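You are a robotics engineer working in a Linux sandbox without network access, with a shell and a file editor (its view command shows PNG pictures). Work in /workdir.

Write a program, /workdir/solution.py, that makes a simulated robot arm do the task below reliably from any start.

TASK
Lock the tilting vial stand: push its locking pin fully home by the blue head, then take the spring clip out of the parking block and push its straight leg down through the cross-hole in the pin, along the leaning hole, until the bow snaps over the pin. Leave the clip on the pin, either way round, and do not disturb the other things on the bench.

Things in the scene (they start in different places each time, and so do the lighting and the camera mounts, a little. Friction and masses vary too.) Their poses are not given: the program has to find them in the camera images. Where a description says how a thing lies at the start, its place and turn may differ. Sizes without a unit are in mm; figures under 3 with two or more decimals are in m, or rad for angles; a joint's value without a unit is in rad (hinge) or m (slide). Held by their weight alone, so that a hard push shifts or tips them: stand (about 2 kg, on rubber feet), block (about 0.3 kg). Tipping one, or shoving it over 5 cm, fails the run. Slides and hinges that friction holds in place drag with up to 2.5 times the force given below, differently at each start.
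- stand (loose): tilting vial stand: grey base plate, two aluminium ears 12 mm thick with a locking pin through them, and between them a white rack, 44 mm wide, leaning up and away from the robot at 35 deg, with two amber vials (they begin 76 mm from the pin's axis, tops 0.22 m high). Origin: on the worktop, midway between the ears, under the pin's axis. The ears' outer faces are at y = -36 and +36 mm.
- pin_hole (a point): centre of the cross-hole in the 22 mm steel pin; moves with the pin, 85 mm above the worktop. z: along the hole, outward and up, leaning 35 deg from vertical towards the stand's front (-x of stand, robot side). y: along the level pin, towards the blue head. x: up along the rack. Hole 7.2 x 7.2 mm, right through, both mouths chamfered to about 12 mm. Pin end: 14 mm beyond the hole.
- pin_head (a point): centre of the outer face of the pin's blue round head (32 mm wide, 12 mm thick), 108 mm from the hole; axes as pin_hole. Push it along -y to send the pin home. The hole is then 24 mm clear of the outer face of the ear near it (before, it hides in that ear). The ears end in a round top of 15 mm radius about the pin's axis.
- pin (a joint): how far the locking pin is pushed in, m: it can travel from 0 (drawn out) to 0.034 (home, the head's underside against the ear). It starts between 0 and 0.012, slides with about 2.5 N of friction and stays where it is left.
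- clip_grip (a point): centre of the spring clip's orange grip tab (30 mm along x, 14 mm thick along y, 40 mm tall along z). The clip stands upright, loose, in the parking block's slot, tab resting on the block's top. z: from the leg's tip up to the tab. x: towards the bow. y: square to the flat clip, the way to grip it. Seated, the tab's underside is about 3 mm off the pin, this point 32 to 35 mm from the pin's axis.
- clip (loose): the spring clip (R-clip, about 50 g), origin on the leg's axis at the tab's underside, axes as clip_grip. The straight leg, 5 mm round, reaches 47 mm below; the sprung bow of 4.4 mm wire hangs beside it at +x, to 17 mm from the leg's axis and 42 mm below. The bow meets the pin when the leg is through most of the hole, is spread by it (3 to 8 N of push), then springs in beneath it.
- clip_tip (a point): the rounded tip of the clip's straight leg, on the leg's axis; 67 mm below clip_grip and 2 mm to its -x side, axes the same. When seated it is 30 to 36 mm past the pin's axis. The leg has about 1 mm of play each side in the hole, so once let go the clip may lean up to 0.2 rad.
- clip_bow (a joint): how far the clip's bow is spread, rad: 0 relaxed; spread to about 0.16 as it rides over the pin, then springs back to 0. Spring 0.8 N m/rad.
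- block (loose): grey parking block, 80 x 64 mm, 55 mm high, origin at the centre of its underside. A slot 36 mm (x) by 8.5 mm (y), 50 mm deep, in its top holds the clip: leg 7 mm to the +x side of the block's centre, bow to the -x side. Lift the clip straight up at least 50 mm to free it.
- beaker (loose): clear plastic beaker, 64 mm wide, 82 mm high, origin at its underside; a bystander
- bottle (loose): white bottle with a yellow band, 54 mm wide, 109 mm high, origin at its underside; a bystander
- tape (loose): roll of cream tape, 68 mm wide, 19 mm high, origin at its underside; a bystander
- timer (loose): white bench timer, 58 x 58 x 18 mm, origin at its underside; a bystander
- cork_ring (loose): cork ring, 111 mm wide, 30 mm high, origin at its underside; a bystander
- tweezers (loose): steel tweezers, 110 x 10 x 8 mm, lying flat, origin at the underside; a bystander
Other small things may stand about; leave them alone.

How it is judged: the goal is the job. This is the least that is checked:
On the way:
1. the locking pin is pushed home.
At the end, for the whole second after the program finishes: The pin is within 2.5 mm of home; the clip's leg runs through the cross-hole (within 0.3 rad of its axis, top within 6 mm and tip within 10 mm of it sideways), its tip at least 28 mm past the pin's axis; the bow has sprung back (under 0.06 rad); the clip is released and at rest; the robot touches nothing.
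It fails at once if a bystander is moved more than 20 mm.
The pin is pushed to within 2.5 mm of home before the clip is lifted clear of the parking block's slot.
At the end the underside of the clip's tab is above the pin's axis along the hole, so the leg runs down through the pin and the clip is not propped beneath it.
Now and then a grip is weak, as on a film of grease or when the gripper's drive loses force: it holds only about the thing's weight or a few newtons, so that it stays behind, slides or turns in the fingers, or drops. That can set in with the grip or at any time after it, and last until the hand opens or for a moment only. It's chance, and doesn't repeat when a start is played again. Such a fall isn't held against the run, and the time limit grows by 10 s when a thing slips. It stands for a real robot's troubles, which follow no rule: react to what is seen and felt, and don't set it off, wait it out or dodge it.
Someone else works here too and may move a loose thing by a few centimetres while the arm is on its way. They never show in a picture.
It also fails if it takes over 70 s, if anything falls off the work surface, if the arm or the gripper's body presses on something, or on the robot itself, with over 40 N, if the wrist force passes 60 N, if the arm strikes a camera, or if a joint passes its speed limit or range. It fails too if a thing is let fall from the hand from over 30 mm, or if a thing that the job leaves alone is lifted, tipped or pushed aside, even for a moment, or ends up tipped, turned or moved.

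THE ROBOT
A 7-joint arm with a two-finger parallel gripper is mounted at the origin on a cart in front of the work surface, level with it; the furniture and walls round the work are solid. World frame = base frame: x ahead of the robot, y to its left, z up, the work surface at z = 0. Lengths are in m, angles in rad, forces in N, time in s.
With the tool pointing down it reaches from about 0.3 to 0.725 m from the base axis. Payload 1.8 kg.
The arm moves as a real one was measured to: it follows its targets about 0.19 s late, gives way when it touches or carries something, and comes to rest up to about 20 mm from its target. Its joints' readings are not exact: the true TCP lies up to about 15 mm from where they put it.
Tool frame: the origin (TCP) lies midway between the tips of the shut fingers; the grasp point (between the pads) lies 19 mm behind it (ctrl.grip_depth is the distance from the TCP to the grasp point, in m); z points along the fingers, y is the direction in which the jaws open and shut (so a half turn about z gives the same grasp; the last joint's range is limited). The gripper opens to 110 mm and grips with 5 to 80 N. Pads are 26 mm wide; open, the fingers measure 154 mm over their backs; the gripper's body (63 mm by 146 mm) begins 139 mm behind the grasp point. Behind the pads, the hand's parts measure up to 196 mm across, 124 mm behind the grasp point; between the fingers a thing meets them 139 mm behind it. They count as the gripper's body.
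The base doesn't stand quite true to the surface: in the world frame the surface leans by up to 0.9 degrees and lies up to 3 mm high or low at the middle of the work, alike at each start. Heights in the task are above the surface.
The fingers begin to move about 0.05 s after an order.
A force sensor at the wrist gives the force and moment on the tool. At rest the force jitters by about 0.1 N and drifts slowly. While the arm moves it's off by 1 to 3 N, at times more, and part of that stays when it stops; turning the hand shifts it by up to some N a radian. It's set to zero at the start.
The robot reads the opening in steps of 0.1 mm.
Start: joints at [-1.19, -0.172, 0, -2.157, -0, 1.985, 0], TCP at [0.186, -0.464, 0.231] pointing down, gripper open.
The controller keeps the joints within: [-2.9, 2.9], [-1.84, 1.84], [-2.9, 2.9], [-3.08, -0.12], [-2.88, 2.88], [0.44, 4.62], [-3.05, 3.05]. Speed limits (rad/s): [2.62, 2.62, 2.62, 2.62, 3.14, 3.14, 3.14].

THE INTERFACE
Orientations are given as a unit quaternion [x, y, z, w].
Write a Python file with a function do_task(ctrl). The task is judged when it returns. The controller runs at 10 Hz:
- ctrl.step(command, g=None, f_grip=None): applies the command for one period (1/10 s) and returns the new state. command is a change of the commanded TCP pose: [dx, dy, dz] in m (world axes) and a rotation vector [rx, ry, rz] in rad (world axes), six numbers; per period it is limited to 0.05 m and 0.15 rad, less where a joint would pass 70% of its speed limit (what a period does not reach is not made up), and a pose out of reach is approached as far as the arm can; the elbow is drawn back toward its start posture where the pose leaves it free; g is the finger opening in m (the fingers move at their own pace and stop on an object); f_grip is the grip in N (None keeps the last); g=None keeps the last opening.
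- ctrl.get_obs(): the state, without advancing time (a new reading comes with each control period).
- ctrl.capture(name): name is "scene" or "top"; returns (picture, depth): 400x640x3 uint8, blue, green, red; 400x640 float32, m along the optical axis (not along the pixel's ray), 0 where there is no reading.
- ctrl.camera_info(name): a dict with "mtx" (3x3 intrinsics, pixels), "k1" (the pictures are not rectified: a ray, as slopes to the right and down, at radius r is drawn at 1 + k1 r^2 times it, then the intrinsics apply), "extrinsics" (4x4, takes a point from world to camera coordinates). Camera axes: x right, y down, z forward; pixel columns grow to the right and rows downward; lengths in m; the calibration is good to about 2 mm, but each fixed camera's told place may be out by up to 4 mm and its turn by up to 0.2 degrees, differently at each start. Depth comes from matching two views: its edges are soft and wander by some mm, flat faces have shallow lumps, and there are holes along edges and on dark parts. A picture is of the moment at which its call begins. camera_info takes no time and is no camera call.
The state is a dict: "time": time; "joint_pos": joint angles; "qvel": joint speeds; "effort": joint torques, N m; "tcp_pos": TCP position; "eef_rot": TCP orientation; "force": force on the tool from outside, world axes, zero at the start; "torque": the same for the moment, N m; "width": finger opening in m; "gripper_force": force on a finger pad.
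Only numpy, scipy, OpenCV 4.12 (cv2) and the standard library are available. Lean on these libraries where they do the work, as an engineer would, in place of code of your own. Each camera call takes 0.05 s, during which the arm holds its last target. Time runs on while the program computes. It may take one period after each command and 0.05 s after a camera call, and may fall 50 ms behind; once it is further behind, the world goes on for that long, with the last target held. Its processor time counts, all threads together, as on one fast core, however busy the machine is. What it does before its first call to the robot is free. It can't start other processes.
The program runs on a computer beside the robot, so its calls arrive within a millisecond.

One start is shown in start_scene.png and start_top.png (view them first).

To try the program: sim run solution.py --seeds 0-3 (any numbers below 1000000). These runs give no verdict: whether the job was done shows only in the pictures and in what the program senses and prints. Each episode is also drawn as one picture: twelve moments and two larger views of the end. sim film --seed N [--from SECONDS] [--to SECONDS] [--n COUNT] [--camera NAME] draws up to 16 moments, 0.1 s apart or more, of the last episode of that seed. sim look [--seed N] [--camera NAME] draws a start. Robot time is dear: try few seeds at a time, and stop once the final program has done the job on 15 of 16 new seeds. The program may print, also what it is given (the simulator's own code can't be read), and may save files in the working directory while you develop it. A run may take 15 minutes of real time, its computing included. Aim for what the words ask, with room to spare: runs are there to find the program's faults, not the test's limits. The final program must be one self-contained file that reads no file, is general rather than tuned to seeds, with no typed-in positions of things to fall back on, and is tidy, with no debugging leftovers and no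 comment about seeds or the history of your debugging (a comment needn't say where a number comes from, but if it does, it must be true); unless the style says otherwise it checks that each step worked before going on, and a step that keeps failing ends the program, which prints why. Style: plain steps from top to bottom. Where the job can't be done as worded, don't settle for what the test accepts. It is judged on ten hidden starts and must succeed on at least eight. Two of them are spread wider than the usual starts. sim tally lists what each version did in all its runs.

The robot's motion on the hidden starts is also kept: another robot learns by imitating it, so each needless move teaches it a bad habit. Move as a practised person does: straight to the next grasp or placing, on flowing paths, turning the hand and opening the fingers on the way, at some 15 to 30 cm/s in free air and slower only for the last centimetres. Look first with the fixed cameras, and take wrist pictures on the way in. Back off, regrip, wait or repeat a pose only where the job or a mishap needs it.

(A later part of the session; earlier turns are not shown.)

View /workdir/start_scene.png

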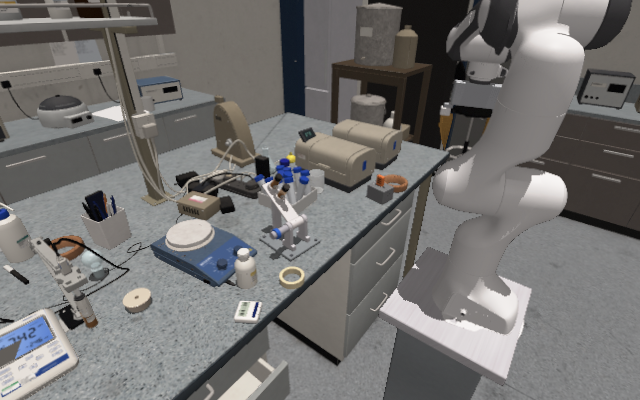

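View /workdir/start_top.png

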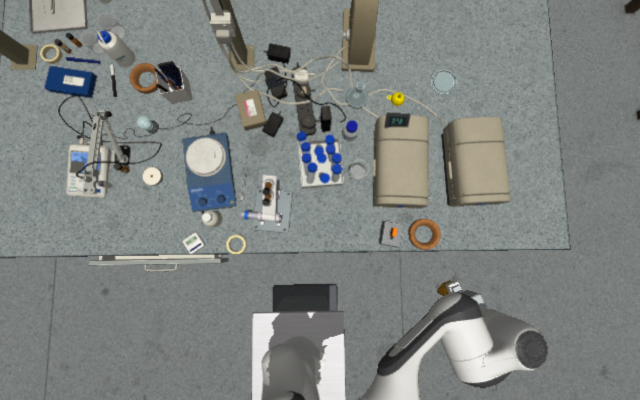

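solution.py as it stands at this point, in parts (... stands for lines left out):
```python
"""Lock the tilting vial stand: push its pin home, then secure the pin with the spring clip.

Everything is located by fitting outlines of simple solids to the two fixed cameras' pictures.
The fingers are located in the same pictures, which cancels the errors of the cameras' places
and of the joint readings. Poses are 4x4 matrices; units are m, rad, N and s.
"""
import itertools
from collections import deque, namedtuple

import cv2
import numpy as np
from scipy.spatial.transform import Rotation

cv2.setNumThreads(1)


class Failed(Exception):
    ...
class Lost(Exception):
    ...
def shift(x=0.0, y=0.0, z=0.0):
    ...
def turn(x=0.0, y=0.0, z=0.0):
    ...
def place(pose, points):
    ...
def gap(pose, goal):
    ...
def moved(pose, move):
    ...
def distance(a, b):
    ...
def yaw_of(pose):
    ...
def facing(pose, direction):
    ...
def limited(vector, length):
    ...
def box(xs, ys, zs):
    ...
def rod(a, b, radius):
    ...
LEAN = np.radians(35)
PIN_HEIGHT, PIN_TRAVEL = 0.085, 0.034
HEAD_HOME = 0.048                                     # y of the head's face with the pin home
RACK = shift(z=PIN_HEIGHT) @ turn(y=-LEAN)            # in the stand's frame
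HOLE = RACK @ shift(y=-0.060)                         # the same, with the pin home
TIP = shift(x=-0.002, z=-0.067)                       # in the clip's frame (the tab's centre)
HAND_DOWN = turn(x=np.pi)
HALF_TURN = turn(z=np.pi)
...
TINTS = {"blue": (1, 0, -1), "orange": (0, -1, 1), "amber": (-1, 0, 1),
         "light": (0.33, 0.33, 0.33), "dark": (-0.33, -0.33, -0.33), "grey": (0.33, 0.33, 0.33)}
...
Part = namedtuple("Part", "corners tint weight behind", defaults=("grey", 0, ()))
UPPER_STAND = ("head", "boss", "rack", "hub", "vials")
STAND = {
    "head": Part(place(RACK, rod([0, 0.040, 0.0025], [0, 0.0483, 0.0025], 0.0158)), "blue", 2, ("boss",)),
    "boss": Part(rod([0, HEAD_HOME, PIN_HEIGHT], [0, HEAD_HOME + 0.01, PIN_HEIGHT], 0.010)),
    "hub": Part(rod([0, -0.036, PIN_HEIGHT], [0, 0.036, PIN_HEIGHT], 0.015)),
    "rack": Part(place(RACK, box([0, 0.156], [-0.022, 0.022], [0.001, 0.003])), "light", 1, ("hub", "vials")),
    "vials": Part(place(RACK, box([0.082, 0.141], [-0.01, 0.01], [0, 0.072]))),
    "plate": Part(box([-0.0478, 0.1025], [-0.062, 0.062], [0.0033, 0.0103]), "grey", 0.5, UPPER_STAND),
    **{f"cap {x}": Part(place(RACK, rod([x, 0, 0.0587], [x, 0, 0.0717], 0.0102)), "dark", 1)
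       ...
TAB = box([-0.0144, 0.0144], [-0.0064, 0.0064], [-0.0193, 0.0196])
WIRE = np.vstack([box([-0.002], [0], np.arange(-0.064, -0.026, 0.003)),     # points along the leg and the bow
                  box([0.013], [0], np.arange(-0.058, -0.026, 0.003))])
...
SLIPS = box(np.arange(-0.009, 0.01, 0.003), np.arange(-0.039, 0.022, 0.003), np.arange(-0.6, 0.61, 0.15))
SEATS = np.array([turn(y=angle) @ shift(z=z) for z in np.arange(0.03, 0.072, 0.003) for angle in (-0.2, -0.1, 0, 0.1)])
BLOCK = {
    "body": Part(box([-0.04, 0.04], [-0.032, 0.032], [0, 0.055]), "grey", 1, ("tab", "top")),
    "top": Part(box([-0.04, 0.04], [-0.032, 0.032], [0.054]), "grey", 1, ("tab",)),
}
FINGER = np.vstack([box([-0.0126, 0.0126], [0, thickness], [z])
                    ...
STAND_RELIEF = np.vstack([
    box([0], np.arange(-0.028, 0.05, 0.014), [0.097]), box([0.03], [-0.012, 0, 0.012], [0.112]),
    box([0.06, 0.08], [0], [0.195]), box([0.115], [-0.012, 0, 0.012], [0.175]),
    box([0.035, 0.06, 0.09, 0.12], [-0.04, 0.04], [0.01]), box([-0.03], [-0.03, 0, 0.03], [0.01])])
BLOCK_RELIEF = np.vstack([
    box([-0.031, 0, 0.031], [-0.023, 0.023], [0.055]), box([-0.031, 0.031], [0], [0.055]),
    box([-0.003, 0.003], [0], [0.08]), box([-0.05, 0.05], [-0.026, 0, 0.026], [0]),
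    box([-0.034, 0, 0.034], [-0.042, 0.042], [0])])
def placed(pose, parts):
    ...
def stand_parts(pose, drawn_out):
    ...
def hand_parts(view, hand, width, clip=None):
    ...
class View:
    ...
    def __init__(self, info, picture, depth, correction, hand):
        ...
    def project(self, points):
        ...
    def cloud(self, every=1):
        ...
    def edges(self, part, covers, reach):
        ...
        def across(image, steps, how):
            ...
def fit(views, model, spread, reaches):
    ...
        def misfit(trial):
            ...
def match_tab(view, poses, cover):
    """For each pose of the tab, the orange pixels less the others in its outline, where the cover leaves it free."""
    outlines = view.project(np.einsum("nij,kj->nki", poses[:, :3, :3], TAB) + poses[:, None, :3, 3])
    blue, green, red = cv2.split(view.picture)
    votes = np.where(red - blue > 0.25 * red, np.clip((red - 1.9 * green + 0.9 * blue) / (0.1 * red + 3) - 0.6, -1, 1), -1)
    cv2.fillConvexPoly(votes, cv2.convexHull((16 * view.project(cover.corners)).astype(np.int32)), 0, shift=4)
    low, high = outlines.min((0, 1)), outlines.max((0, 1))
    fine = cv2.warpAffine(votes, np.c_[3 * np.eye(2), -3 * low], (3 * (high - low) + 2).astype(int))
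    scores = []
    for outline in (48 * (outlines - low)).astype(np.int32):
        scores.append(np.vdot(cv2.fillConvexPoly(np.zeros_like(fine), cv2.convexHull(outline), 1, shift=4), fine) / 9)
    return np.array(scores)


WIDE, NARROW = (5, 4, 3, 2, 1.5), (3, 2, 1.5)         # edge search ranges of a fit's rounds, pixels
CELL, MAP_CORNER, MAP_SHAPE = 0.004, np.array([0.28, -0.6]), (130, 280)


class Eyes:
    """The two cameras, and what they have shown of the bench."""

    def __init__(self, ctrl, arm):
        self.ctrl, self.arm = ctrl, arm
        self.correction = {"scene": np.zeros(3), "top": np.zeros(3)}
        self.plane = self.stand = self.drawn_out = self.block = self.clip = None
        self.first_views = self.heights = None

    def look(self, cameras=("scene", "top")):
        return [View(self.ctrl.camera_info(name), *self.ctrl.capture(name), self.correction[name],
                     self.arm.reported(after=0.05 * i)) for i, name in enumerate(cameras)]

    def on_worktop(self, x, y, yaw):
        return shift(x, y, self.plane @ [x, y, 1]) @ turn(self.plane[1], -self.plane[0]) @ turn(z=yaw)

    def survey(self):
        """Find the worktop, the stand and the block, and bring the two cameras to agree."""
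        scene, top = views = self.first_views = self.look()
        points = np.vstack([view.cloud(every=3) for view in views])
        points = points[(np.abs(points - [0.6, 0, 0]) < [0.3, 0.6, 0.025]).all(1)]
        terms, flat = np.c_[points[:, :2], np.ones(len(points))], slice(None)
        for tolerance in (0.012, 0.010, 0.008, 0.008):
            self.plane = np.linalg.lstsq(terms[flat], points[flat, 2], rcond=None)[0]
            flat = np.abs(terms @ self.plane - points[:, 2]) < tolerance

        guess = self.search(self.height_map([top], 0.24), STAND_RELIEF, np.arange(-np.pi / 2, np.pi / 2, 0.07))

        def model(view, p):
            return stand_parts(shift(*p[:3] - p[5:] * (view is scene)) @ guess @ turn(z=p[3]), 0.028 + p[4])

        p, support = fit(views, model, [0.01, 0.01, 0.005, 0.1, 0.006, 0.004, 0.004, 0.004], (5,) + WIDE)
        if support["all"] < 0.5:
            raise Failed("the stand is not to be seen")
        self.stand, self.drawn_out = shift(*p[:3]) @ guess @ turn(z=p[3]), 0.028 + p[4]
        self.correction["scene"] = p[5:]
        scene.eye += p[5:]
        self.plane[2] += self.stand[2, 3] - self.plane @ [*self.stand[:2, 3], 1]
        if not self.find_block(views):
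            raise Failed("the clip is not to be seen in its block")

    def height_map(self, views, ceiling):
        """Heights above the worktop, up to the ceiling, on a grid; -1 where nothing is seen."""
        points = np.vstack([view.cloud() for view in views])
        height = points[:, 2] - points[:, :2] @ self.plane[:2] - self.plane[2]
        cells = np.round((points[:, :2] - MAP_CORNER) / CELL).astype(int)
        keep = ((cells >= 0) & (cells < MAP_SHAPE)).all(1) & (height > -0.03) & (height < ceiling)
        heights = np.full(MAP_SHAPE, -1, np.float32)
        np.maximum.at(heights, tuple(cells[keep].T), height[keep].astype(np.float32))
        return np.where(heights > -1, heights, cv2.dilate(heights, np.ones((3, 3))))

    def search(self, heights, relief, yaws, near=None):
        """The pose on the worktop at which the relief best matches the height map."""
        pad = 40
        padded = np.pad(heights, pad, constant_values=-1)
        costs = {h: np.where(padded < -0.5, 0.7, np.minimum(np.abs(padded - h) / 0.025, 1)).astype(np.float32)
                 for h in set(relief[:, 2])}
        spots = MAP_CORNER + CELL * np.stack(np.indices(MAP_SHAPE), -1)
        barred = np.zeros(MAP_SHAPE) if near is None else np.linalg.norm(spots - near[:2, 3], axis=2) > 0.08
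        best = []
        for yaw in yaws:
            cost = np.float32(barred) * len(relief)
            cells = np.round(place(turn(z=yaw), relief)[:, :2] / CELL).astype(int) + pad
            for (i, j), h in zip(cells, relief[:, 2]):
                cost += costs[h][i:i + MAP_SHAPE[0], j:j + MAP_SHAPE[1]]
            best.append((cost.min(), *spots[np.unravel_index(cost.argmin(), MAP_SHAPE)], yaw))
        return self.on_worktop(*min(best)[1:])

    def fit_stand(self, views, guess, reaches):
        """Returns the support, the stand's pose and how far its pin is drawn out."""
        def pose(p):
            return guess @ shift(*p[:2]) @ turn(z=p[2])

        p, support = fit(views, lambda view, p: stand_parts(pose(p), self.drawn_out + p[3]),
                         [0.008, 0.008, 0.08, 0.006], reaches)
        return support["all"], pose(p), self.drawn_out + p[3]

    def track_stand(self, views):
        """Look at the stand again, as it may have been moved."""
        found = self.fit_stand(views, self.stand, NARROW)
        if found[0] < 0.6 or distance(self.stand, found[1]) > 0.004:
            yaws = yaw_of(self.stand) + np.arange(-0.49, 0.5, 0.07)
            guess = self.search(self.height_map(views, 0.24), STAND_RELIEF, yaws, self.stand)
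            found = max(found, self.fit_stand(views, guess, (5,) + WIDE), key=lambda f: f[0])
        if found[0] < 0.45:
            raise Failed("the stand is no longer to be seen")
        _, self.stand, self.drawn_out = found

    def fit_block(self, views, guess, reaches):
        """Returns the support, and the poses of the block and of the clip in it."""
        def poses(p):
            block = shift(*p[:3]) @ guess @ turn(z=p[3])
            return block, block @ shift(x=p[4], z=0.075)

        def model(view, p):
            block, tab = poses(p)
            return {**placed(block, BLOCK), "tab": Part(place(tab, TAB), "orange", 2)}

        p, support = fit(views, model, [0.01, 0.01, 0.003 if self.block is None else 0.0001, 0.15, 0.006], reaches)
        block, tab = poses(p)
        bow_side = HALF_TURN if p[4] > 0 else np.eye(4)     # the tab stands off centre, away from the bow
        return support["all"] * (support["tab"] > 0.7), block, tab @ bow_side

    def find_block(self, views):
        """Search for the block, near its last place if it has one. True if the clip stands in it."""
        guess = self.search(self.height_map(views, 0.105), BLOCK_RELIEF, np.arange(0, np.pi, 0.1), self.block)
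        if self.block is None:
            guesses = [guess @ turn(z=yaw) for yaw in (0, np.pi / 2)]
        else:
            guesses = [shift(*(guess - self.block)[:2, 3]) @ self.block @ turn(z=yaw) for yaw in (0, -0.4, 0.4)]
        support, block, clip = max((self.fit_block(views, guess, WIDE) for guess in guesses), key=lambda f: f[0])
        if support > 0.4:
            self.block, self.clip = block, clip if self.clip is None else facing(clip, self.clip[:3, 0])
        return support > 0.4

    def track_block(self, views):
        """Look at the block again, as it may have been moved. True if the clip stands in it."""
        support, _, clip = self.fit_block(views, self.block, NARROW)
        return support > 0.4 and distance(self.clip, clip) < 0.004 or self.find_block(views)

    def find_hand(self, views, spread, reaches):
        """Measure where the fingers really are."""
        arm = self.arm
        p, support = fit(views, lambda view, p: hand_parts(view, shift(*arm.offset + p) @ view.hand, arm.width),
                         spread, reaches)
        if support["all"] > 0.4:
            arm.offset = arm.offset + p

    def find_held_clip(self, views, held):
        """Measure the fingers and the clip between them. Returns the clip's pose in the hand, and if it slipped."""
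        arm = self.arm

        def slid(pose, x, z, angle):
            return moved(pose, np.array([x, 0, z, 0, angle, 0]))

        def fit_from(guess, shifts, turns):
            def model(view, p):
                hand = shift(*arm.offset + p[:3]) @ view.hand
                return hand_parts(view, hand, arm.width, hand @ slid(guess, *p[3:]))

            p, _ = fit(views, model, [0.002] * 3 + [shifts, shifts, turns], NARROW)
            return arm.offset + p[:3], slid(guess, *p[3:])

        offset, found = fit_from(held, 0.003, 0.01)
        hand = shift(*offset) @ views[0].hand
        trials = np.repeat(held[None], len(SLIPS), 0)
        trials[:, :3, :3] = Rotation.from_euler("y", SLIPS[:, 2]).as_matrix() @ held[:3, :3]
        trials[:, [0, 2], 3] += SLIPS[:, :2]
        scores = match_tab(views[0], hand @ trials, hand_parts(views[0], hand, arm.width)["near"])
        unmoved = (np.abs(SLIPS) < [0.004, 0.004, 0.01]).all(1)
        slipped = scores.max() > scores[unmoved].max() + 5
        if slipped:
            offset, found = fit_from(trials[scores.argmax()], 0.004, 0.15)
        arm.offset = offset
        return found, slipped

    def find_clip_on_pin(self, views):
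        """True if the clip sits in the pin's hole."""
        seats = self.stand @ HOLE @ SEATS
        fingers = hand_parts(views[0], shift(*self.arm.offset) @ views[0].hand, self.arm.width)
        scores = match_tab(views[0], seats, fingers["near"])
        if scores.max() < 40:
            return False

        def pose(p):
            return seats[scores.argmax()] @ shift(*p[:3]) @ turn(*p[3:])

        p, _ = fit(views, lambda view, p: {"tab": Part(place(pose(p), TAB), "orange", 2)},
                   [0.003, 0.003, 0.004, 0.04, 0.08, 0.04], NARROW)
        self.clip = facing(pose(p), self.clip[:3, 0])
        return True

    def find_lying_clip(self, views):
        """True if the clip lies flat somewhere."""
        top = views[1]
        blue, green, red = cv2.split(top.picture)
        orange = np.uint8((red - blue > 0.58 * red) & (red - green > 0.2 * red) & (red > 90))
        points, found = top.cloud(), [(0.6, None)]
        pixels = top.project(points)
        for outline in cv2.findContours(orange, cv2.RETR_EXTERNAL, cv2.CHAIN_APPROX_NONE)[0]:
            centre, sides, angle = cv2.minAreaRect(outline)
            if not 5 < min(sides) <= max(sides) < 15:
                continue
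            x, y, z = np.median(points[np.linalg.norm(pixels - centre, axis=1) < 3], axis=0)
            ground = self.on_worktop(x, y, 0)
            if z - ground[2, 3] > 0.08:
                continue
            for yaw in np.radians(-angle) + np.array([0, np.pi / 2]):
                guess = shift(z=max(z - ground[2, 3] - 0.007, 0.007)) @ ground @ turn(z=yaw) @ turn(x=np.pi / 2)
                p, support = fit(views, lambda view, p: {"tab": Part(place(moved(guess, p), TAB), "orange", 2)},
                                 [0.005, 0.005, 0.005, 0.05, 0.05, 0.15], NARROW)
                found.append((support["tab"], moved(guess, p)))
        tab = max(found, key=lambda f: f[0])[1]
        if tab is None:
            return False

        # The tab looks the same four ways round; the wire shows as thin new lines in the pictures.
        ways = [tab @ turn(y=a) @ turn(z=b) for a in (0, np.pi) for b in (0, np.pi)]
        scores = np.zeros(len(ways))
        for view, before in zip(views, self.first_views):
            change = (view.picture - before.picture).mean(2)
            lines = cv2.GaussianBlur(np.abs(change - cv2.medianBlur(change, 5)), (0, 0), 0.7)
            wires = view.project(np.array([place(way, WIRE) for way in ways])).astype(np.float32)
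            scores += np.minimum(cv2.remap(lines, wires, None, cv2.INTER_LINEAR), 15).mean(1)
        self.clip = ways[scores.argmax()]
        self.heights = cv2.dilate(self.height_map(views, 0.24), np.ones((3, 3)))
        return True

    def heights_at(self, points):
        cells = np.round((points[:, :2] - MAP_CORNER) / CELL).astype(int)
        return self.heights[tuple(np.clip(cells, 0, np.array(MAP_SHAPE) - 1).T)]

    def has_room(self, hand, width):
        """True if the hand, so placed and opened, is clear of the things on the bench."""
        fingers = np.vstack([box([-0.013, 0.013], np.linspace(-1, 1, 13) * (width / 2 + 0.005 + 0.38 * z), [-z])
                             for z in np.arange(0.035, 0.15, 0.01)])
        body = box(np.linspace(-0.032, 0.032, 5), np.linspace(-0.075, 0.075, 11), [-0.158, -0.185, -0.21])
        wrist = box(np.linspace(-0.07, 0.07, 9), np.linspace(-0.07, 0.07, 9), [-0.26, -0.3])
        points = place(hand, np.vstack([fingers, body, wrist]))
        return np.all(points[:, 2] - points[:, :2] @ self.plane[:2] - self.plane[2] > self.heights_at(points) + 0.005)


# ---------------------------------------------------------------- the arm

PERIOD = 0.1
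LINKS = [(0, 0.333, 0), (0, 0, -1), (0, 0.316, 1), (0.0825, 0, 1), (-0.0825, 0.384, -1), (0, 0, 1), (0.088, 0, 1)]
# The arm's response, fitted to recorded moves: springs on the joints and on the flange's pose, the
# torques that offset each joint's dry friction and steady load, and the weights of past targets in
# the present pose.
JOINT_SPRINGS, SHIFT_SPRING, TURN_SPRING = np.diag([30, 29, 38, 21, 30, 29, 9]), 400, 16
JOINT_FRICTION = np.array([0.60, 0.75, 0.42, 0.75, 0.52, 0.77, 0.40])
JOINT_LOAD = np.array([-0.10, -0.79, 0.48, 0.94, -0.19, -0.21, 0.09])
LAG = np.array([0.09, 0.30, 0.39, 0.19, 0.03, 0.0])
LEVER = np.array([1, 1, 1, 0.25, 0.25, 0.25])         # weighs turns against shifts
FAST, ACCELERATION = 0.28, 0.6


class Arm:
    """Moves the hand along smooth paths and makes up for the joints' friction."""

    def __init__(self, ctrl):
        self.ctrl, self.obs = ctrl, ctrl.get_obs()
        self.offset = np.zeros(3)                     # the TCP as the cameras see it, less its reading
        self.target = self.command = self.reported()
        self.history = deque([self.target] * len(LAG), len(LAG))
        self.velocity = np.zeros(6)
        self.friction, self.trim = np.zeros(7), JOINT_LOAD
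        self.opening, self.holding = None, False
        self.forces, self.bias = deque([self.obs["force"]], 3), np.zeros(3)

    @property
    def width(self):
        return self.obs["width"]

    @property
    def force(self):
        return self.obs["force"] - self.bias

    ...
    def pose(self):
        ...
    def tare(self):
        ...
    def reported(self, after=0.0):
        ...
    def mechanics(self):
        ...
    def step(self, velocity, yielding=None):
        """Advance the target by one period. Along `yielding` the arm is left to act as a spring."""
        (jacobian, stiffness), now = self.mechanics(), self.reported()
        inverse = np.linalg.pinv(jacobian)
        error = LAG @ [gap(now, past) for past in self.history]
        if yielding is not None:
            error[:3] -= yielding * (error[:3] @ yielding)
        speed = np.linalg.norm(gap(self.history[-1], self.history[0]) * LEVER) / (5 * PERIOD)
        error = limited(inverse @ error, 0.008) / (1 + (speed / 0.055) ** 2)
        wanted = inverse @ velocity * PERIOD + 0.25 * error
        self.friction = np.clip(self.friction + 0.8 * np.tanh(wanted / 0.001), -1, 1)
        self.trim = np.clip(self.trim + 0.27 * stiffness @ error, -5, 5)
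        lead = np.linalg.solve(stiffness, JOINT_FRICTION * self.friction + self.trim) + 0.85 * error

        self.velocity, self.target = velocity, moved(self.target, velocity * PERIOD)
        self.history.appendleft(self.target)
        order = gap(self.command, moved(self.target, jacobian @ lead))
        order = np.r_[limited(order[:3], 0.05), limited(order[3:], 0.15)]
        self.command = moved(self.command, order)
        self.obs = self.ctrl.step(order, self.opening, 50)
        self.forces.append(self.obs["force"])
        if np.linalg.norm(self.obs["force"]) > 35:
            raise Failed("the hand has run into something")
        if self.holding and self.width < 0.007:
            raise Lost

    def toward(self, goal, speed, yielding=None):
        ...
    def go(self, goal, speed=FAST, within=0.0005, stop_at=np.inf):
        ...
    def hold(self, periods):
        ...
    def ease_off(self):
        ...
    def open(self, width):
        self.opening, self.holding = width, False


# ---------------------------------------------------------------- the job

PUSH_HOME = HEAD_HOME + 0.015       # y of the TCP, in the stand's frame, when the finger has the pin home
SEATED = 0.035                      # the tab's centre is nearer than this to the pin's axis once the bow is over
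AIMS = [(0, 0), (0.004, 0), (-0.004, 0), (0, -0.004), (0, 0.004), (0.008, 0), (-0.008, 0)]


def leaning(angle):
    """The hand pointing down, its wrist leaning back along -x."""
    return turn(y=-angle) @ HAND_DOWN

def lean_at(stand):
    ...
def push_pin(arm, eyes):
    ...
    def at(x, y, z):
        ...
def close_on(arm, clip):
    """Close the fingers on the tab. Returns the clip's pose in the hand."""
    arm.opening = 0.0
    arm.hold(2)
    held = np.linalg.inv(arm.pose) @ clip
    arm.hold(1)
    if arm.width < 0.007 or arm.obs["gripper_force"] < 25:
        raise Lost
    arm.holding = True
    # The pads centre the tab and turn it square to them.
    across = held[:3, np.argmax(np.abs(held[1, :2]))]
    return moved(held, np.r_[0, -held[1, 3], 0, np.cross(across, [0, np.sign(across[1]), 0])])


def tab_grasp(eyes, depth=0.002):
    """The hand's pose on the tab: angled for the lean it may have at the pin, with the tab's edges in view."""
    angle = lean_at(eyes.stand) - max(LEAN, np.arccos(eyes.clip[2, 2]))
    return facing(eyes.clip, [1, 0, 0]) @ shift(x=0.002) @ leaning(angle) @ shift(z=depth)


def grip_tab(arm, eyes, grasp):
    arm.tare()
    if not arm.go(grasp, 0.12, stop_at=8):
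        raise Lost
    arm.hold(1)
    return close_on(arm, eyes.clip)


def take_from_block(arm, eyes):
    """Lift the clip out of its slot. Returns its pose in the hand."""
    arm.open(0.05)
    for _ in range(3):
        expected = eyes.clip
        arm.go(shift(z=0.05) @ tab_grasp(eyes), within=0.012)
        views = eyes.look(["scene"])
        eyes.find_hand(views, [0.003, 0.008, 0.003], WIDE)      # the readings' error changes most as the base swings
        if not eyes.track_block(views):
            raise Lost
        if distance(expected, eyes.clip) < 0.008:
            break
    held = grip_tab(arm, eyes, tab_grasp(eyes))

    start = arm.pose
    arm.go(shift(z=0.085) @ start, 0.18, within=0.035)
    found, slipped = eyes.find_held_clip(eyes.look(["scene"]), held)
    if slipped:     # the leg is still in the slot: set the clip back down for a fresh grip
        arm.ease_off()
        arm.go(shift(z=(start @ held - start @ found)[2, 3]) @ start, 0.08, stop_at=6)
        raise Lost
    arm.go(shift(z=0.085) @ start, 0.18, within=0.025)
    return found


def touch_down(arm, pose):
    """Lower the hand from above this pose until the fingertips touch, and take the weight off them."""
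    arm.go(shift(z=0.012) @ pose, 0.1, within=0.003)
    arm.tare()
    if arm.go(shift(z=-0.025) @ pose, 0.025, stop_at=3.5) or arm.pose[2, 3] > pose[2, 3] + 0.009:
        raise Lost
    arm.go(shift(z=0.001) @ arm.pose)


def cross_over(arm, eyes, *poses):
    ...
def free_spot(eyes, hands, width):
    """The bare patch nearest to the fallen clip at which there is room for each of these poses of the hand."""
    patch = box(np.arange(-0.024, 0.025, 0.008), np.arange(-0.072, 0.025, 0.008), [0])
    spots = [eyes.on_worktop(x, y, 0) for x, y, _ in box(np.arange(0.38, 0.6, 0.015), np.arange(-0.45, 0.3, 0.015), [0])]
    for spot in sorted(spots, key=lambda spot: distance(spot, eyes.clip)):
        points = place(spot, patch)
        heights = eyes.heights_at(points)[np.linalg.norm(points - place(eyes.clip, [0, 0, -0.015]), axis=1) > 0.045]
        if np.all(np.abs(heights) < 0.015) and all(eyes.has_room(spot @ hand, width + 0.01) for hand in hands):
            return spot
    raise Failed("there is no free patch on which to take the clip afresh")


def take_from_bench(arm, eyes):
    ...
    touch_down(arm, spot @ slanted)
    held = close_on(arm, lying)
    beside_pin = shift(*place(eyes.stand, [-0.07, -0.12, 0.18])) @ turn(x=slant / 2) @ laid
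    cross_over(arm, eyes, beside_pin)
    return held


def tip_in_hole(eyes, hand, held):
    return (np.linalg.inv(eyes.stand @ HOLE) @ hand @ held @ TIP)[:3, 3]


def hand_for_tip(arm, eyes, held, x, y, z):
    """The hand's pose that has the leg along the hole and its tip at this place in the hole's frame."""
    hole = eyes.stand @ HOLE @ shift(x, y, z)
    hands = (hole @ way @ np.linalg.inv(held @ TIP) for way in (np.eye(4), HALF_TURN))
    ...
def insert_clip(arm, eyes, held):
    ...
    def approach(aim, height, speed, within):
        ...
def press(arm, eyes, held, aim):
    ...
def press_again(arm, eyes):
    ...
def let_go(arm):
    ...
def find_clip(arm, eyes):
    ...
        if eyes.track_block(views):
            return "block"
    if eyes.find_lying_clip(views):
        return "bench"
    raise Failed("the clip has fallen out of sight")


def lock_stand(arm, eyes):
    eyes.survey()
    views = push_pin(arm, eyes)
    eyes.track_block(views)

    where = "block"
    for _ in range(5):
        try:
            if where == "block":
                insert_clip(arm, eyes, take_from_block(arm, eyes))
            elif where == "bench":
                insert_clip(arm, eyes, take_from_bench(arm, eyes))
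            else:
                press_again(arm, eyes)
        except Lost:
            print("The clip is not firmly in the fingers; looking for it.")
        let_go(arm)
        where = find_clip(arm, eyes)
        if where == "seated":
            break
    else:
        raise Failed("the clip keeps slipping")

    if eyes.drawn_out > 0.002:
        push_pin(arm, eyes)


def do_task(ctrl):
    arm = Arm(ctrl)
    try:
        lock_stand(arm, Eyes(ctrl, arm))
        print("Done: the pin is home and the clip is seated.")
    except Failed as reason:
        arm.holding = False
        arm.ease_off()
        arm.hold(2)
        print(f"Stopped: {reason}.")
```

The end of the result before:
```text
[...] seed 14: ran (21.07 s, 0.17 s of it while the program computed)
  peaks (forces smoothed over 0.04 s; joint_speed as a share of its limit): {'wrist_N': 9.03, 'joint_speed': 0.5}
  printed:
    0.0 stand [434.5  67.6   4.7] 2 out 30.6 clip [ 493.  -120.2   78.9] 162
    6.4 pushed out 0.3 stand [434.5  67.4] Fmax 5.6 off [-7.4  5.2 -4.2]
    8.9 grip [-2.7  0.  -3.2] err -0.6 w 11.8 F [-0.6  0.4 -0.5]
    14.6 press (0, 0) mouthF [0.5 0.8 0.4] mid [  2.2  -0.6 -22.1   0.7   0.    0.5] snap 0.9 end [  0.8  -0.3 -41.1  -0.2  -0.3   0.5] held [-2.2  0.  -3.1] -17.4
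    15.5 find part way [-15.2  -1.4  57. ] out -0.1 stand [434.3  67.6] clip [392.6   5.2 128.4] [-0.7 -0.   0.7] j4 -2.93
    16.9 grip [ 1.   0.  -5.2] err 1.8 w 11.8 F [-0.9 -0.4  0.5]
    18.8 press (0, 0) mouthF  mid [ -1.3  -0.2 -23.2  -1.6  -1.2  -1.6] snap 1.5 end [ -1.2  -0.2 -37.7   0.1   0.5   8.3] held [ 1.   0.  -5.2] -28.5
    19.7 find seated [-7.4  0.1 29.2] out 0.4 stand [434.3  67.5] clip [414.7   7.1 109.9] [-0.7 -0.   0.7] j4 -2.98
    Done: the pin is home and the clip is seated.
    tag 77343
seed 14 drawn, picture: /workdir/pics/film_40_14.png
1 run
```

```bash
cd /workdir && python3 - <<'E'
s=open('solution.py').read()
s=s.replace('''    @property
    def force(self):''','''    @property
    def gripping(self):
        return self.width > 0.007 and self.obs["gripper_force"] > GRIP / 2

    @property
    def force(self):''')
s=s.replace("FAST, ACCELERATION = 0.28, 0.6","FAST, ACCELERATION, GRIP = 0.28, 0.6, 50").replace("self.opening, 50)","self.opening, GRIP)")
s=s.replace('''    if arm.width < 0.007 or arm.obs["gripper_force"] < 25:''','''    if not arm.gripping:''')
old=s[s.index("    if slipped:     # the leg"):s.index("def touch_down")]
new='''    if arm.gripping and not slipped:
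        arm.go(shift(z=0.085) @ start, 0.18, within=0.025)
        if arm.gripping:
            return found
    # The leg is still in the slot: set the clip back down for a fresh grip.
    arm.ease_off()
    arm.go(shift(z=(start @ held - start @ found)[2, 3]) @ start, 0.08, stop_at=6)
    raise Lost


'''
s=s.replace(old,new)
open('solution.py','w').write(s)
E
cp dev/f_bench.txt dev/fault.txt;  sim run dev/rec.py --seeds 10 2>&1 | tail -60
```

```text
seed 10: ran (38.49 s, 0.54 s of it while the program computed)
  peaks (forces smoothed over 0.04 s; joint_speed as a share of its limit): {'wrist_N': 10.25, 'joint_speed': 0.39}
  printed:
    0.0 stand [455.5  -4.3   2.5] -12 out 26.6 clip [ 446.7 -311.2   77.6] 167
    6.3 pushed out -0.9 stand [455.3  -4.1] Fmax 6.2 off [-4.5  2.2 -5.1]
    9.0 grip [-1.5  0.  -3.5] err 0.7 w 11.8 F [-1.1  0.5 -0.2]
    The clip is not firmly in the fingers; looking for it.
    14.4 find bench [-35.5 -88.6 -69.4] out -0.7 stand [455.4  -4.2] clip [ 433.7 -151.7   10.5] [0.3 1.  0. ] j4 -2.91
    20.1 grip [ 1.   0.  -6.3] err -1.1 w 27.5 F [-0.1 -0.7  1.7]
    28.9 grip [ 2.1  0.  -1.6] err -2.5 w 27.2 F [0.2 0.5 2.1]
    36.2 press (0, 0) mouthF [0.6 0.3 0.5] mid [  2.1  -0.7 -23.1   1.6   0.9   0. ] snap 2.0 end [  1.9   0.8 -37.2  -0.1  -2.4   7.4] held [ 6.1  0.  -5.7] 50.2
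    37.1 find seated [-3.8 -0.8 34.1] out -0.7 stand [455.5  -4.2] clip [421.5 -58.7 113.7] [-0.7  0.1  0.7] j4 -2.91
    Done: the pin is home and the clip is seated.
    tag 10117
seed 10 drawn, picture: /workdir/pics/film_41_10.png
1 run
```

View /workdir/pics/film_41_10.png

```bash
cd /workdir && sim tally | tail -8; awk 'length>120{print FILENAME": "FNR": "length}' solution.py; python3 -m pyflakes solution.py 2>&1 | head
```

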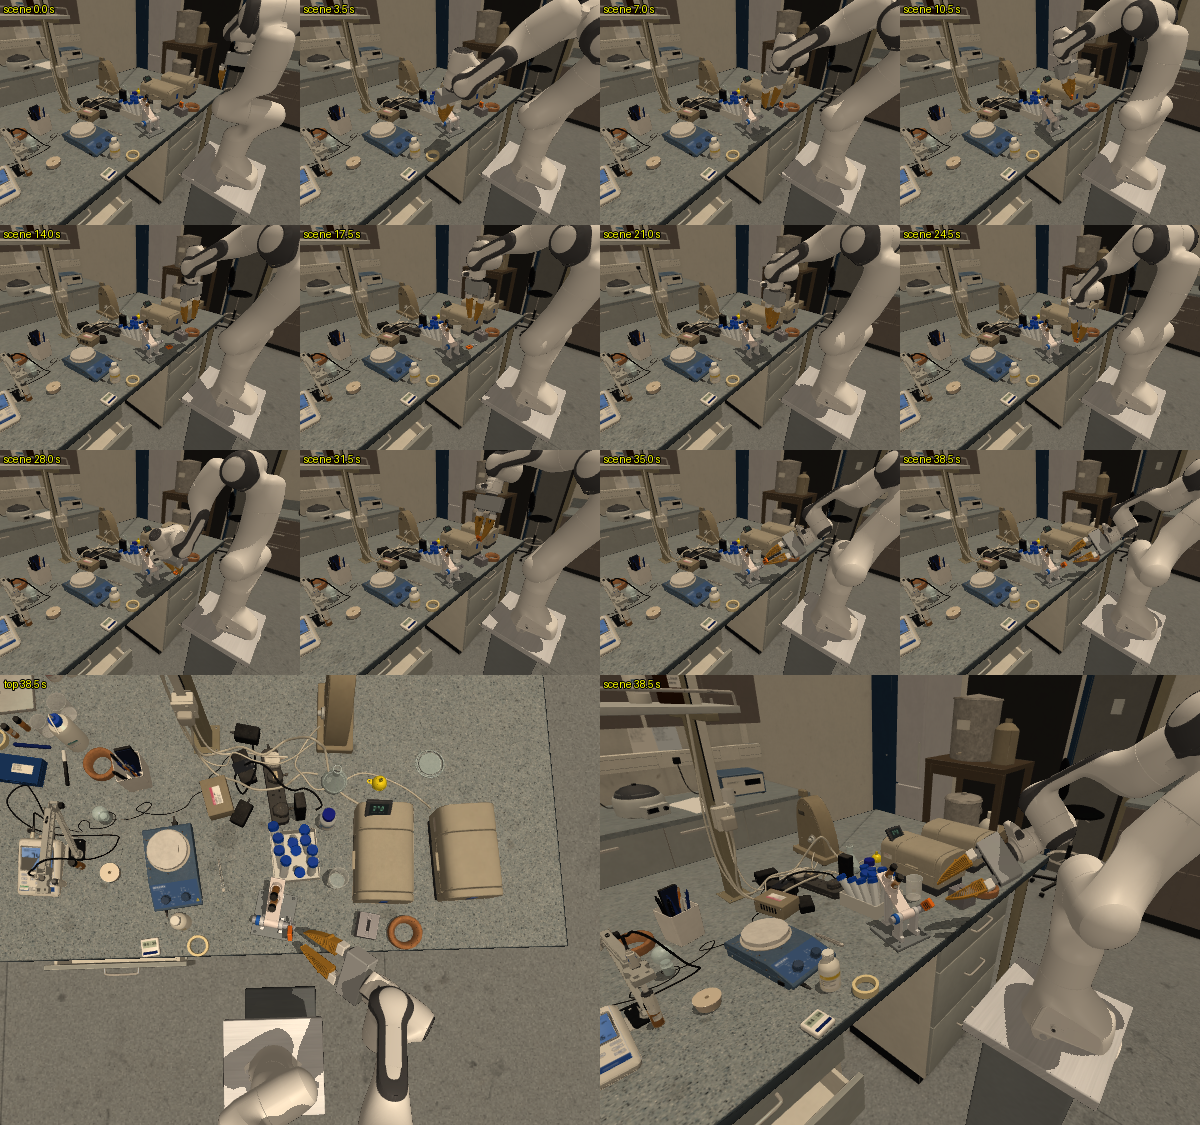

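```text
version 3, dev/e1.py: 1 runs, on seeds 0; peak wrist force 1 N, highest fall 0 mm, largest shift of a thing to be left alone 0 mm
version 4, dev/rec.py: 1 runs, on seeds 0; peak wrist force 21 N, highest fall 656 mm, largest shift of a thing to be left alone 6 mm
version 5, dev/rec.py: 2 runs, on seeds 0-1; peak wrist force 18 N, highest fall 0 mm, largest shift of a thing to be left alone 7 mm
version 6, dev/rec.py: 12 runs, on seeds 2-13; peak wrist force 18 N, highest fall 0 mm, largest shift of a thing to be left alone 9 mm
version 7, dev/rec.py: 3 runs, on seeds 2-4; peak wrist force 10 N, highest fall 798 mm, largest shift of a thing to be left alone 1 mm
version 8, dev/rec.py: 7 runs, on seeds 9-10,14-18; peak wrist force 13 N, highest fall 18 mm, largest shift of a thing to be left alone 35 mm
version 9, dev/rec.py: 3 runs, on seeds 10,14,18; peak wrist force 10 N, highest fall 12 mm, largest shift of a thing to be left alone 2 mm
The program as it stands hasn't run.
solution.py: 265: 123
solution.py: 757: 121
```

```bash
cd /workdir && : > dev/fault.txt && python3 - <<'E'
s=open('solution.py').read()
def rep(a,b):
    global s
    assert a in s,a
    s=s.replace(a,b)
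rep('''    votes = np.where(red - blue > 0.25 * red, np.clip((red - 1.9 * green + 0.9 * blue) / (0.1 * red + 3) - 0.6, -1, 1), -1)
''','''    orange = np.clip((red - 1.9 * green + 0.9 * blue) / (0.1 * red + 3) - 0.6, -1, 1)
    votes = np.where(red - blue > 0.25 * red, orange, -1)
''')
rep('''    spots = [eyes.on_worktop(x, y, 0) for x, y, _ in box(np.arange(0.38, 0.6, 0.015), np.arange(-0.45, 0.3, 0.015), [0])]
''','''    spots = [eyes.on_worktop(x, y, 0) for x in np.arange(0.38, 0.6, 0.015) for y in np.arange(-0.45, 0.3, 0.015)]
''')
rep("SEATED = 0.035   ","SEATED = 0.036   ")
rep('''        arm.holding = False
        arm.ease_off()
        arm.hold(2)
        print(f"Stopped: {reason}.")''','''        print(f"Stopped: {reason}.")
        arm.holding = False
        arm.ease_off()
        with suppress(Failed):
            arm.hold(2)''')
rep("from collections import deque, namedtuple\n","from collections import deque, namedtuple\nfrom contextlib import suppress\n")
rep('''AIMS = [(0, 0), (0.004, 0)''','''# Where to try the leg's tip, in turn, if it is stopped at the hole's mouth.
AIMS = [(0, 0), (0.004, 0)''')
rep('''def lock_stand(arm, eyes):
''','''def lock_stand(arm, eyes):
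    """Push the pin home, then bring the clip from wherever it is until it is seen seated."""
''')
rep('''def grip_tab(arm, eyes, grasp):
''','''def grip_tab(arm, eyes, grasp):
    """Move on to the tab and grip it. Returns the clip's pose in the hand."""
''')
rep('''def tip_in_hole(eyes, hand, held):
''','''def tip_in_hole(eyes, hand, held):
    """The place of the leg's tip in the hole's frame."""
''')
open('solution.py','w').write(s)
import ast,re
t=ast.parse(s)
names=[n.name for n in ast.walk(t) if isinstance(n,(ast.FunctionDef,ast.ClassDef))]+re.findall(r'\b[A-Z][A-Z_]+\b',s)
print({n for n in names if len(re.findall(r'\b'+n+r'\b',s))<2})
E
sed -n 620,700p solution.py; sim run solution.py --seeds 100-103
```

```text
{'INTER_LINEAR', 'INTER_NEAREST', 'RETR_EXTERNAL', 'CHAIN_APPROX_NONE', 'do_task', 'INTER_CUBIC'}
    def open(self, width):
        self.opening, self.holding = width, False


# ---------------------------------------------------------------- the job

PUSH_HOME = HEAD_HOME + 0.015       # y of the TCP, in the stand's frame, when the finger has the pin home
SEATED = 0.036                      # the tab's centre is nearer than this to the pin's axis once the bow is over
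# Where to try the leg's tip, in turn, if it is stopped at the hole's mouth.
AIMS = [(0, 0), (0.004, 0), (-0.004, 0), (0, -0.004), (0, 0.004), (0.008, 0), (-0.008, 0)]


def leaning(angle):
    """The hand pointing down, its wrist leaning back along -x."""
    return turn(y=-angle) @ HAND_DOWN


def lean_at(stand):
    """How far the wrist may lean towards the robot at the stand before the elbow folds up."""
    return np.radians(np.interp(np.linalg.norm((stand @ HOLE)[:2, 3]), [0.35, 0.48], [3, 25]))


def push_pin(arm, eyes):
    """Push the pin home with the back of the shut fingers. Ends on the way to the block."""
    def at(x, y, z):
        return eyes.stand @ shift(x, y, PIN_HEIGHT + z) @ leaning(lean_at(eyes.stand))

    arm.open(0.0)
    arm.go(at(-0.05, 0, 0.08), within=0.06)
    for _ in range(3):
        arm.go(at(-0.02, PUSH_HOME + eyes.drawn_out + 0.02, 0.05), within=0.015)
        views, expected = eyes.look(), eyes.stand
        eyes.track_stand(views)
        eyes.find_hand(views, [0.008] * 3, WIDE)
        if distance(expected, eyes.stand) > 0.008:
            arm.go(at(-0.01, PUSH_HOME + eyes.drawn_out + 0.02, 0.04), within=0.01)
        arm.tare()
        if not arm.go(at(0, PUSH_HOME + eyes.drawn_out + 0.016, -0.005), 0.15, within=0.006, stop_at=8):
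            continue
        eyes.find_hand(eyes.look(), [0.003] * 3, NARROW)

        # The stand slides at little more than the pin's drag, so stop as soon as the finger is held up.
        along, drag, left = eyes.stand[:3, 1], [], np.inf
        for _ in range(60):
            before, left, force = left, (arm.pose - at(0, PUSH_HOME, 0))[:3, 3] @ along, arm.force @ along
            if 0.006 < left < eyes.drawn_out - 0.004:
                drag.append(force)
            margin = 0.8 if before - left < 0.0007 else 2.5
            if left < 0.006 and force > np.median(drag or [6]) + margin or force > 10 or left < -0.008:
                break
            arm.toward(at(0, PUSH_HOME - 0.04, -0.005), 0.05 if left > 0.018 else 0.02, yielding=along)
        arm.ease_off()

        arm.go(at(-0.025, PUSH_HOME + max(left, 0) + 0.015, 0.05), within=0.03)
        arm.go(at(-0.045, -0.05, 0.065), within=0.07)
        views = eyes.look()
        eyes.drawn_out = np.clip(left, 0, PIN_TRAVEL)
        eyes.track_stand(views)
        if eyes.drawn_out < 0.002:
            return views
    raise Failed("the pin will not go home")


def close_on(arm, clip):
    """Close the fingers on the tab. Returns the clip's pose in the hand."""
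    arm.opening = 0.0
    arm.hold(2)
    held = np.linalg.inv(arm.pose) @ clip
    arm.hold(1)
    if not arm.gripping:
        raise Lost
    arm.holding = True
    # The pads centre the tab and turn it square to them.
    across = held[:3, np.argmax(np.abs(held[1, :2]))]
    return moved(held, np.r_[0, -held[1, 3], 0, np.cross(across, [0, np.sign(across[1]), 0])])


def tab_grasp(eyes, depth=0.002):
    """The hand's pose on the tab: angled for the lean it may have at the pin, with the tab's edges in view."""
    angle = lean_at(eyes.stand) - max(LEAN, np.arccos(eyes.clip[2, 2]))
    return facing(eyes.clip, [1, 0, 0]) @ shift(x=0.002) @ leaning(angle) @ shift(z=depth)
seed 100: ran (17.38 s, 0.18 s of it while the program computed)
  peaks (forces smoothed over 0.04 s; joint_speed as a share of its limit): {'wrist_N': 12.46, 'joint_speed': 0.36}
  printed:
    Done: the pin is home and the clip is seated.
seed 101: ran (16.97 s, 0.17 s of it while the program computed)
  peaks (forces smoothed over 0.04 s; joint_speed as a share of its limit): {'wrist_N': 14.61, 'joint_speed': 0.4}
  printed:
    Done: the pin is home and the clip is seated.
seed 102: ran (17.52 s, 0.33 s of it while the program computed)
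  peaks (forces smoothed over 0.04 s; joint_speed as a share of its limit): {'wrist_N': 11.51, 'joint_speed': 0.38}; upsets: ['stand was moved 26 mm at 2.6 s']
  printed:
    Done: the pin is home and the clip is seated.
seed 103: ran (1.78 s, 0.18 s of it while the program computed)
  peaks (forces smoothed over 0.04 s; joint_speed as a share of its limit): {'wrist_N': 0.08, 'joint_speed': 0.0}
  printed:
    Stopped: the clip is not to be seen in its block.
seed 100 drawn, picture: /workdir/pics/film_45_100.png
seed 101 drawn, picture: /workdir/pics/film_45_101.png
seed 102 drawn, picture: /workdir/pics/film_45_102.png
seed 103 drawn, picture: /workdir/pics/film_45_103.png
4 run
```

View /workdir/pics/film_45_103.png

```bash
cd /workdir && cat dev/grab.py dev/o5.py; ls data | head -50
```

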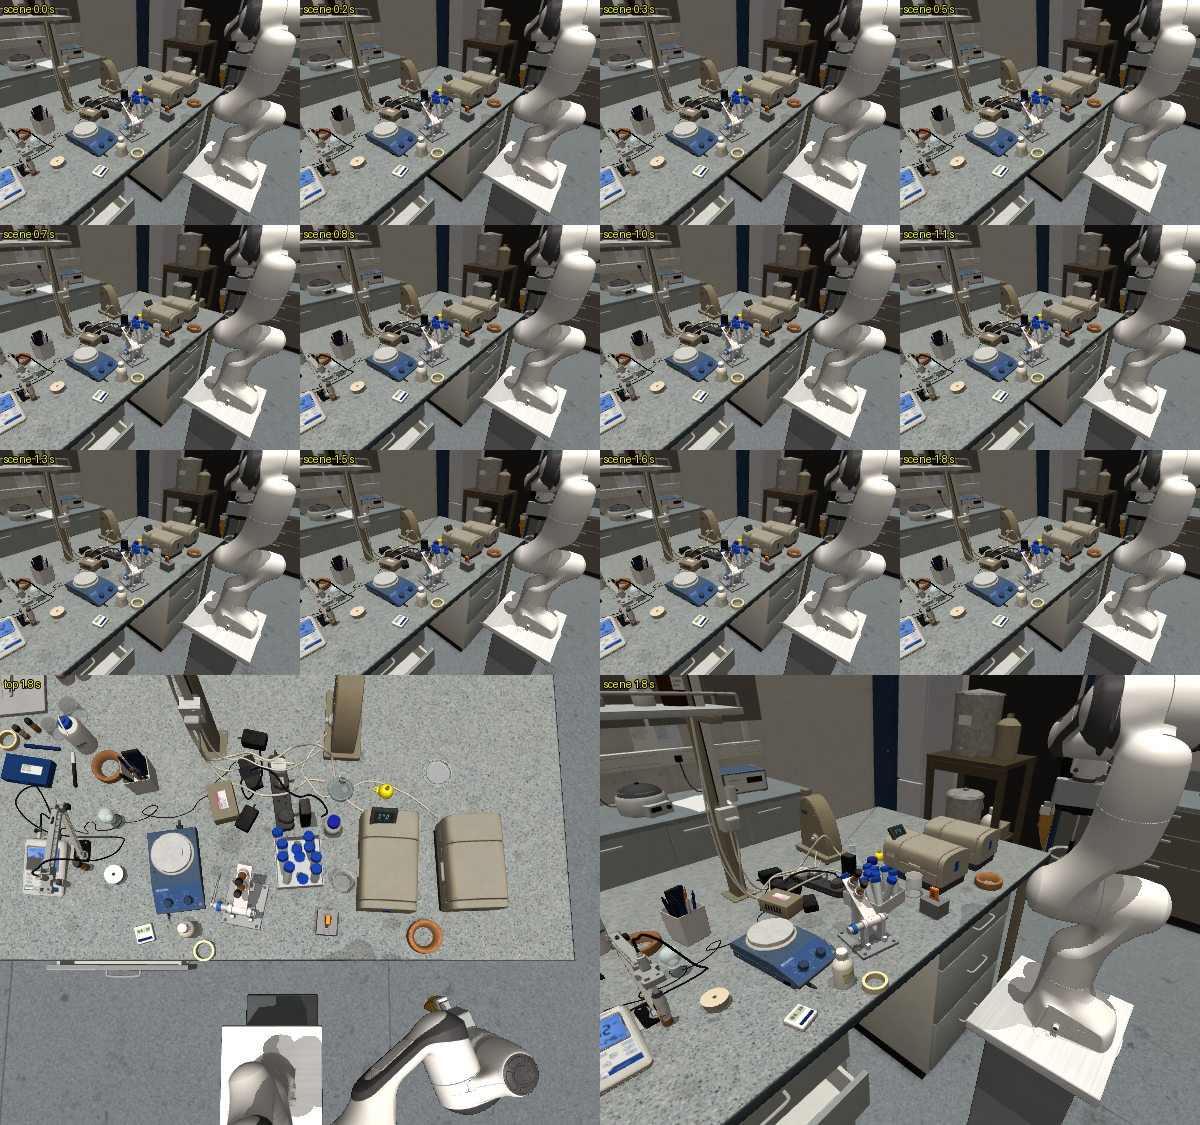

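```text
import numpy as np, pickle, time, os
def do_task(ctrl):
    out={'obs':ctrl.get_obs(),'gd':ctrl.grip_depth}
    for n in('scene','top'):
        out[n]=[ctrl.capture(n) for _ in range(4)]
        out[n+'_info']=ctrl.camera_info(n)
    k=len([f for f in os.listdir('/workdir/data') if f.startswith('g')])
    pickle.dump(out,open('/workdir/data/g%d.pkl'%k,'wb'))
from off import *
exec(open('dev/o3.py').read().split('def hm')[0])
import time
for k in range(12):
    c=G(k);arm=Arm(c);e=Eyes(c,arm);t=time.time();e.survey();t=time.time()-t;V=e.look();print(k,e.stand[:3,3],round(e.drawn_out*1e3,1),e.clip[:3,3],round(np.degrees(yaw_of(e.clip))),round((e.block[2,3]-e.plane@[*e.block[:2,3],1])*1e3,1),round(e.fit_block(V,e.block,NARROW)[0],2),round(t,2))
P.npy
coarse.pkl
e1.pkl
g0.pkl
g1.pkl
g10.pkl
g11.pkl
g2.pkl
g3.pkl
g4.pkl
g5.pkl
g6.pkl
g7.pkl
g8.pkl
g9.pkl
r02423.pkl
r02423.txt
r06110.pkl
r06110.txt
r10117.pkl
r10117.txt
r12856.pkl
r12856.txt
r19554.pkl
r33100.pkl
r33100.txt
r39109.pkl
r40979.pkl
r40979.txt
r50557.pkl
r50557.txt
r52376.pkl
r52376.txt
r61596.pkl
r61596.txt
r64186.pkl
r64186.txt
r72958.pkl
r72958.txt
r73542.pkl
r73542.txt
r74235.pkl
r74235.txt
r75698.pkl
r75698.txt
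r77343.pkl
r77343.txt
r86743.pkl
r86743.txt
r92995.pkl
```

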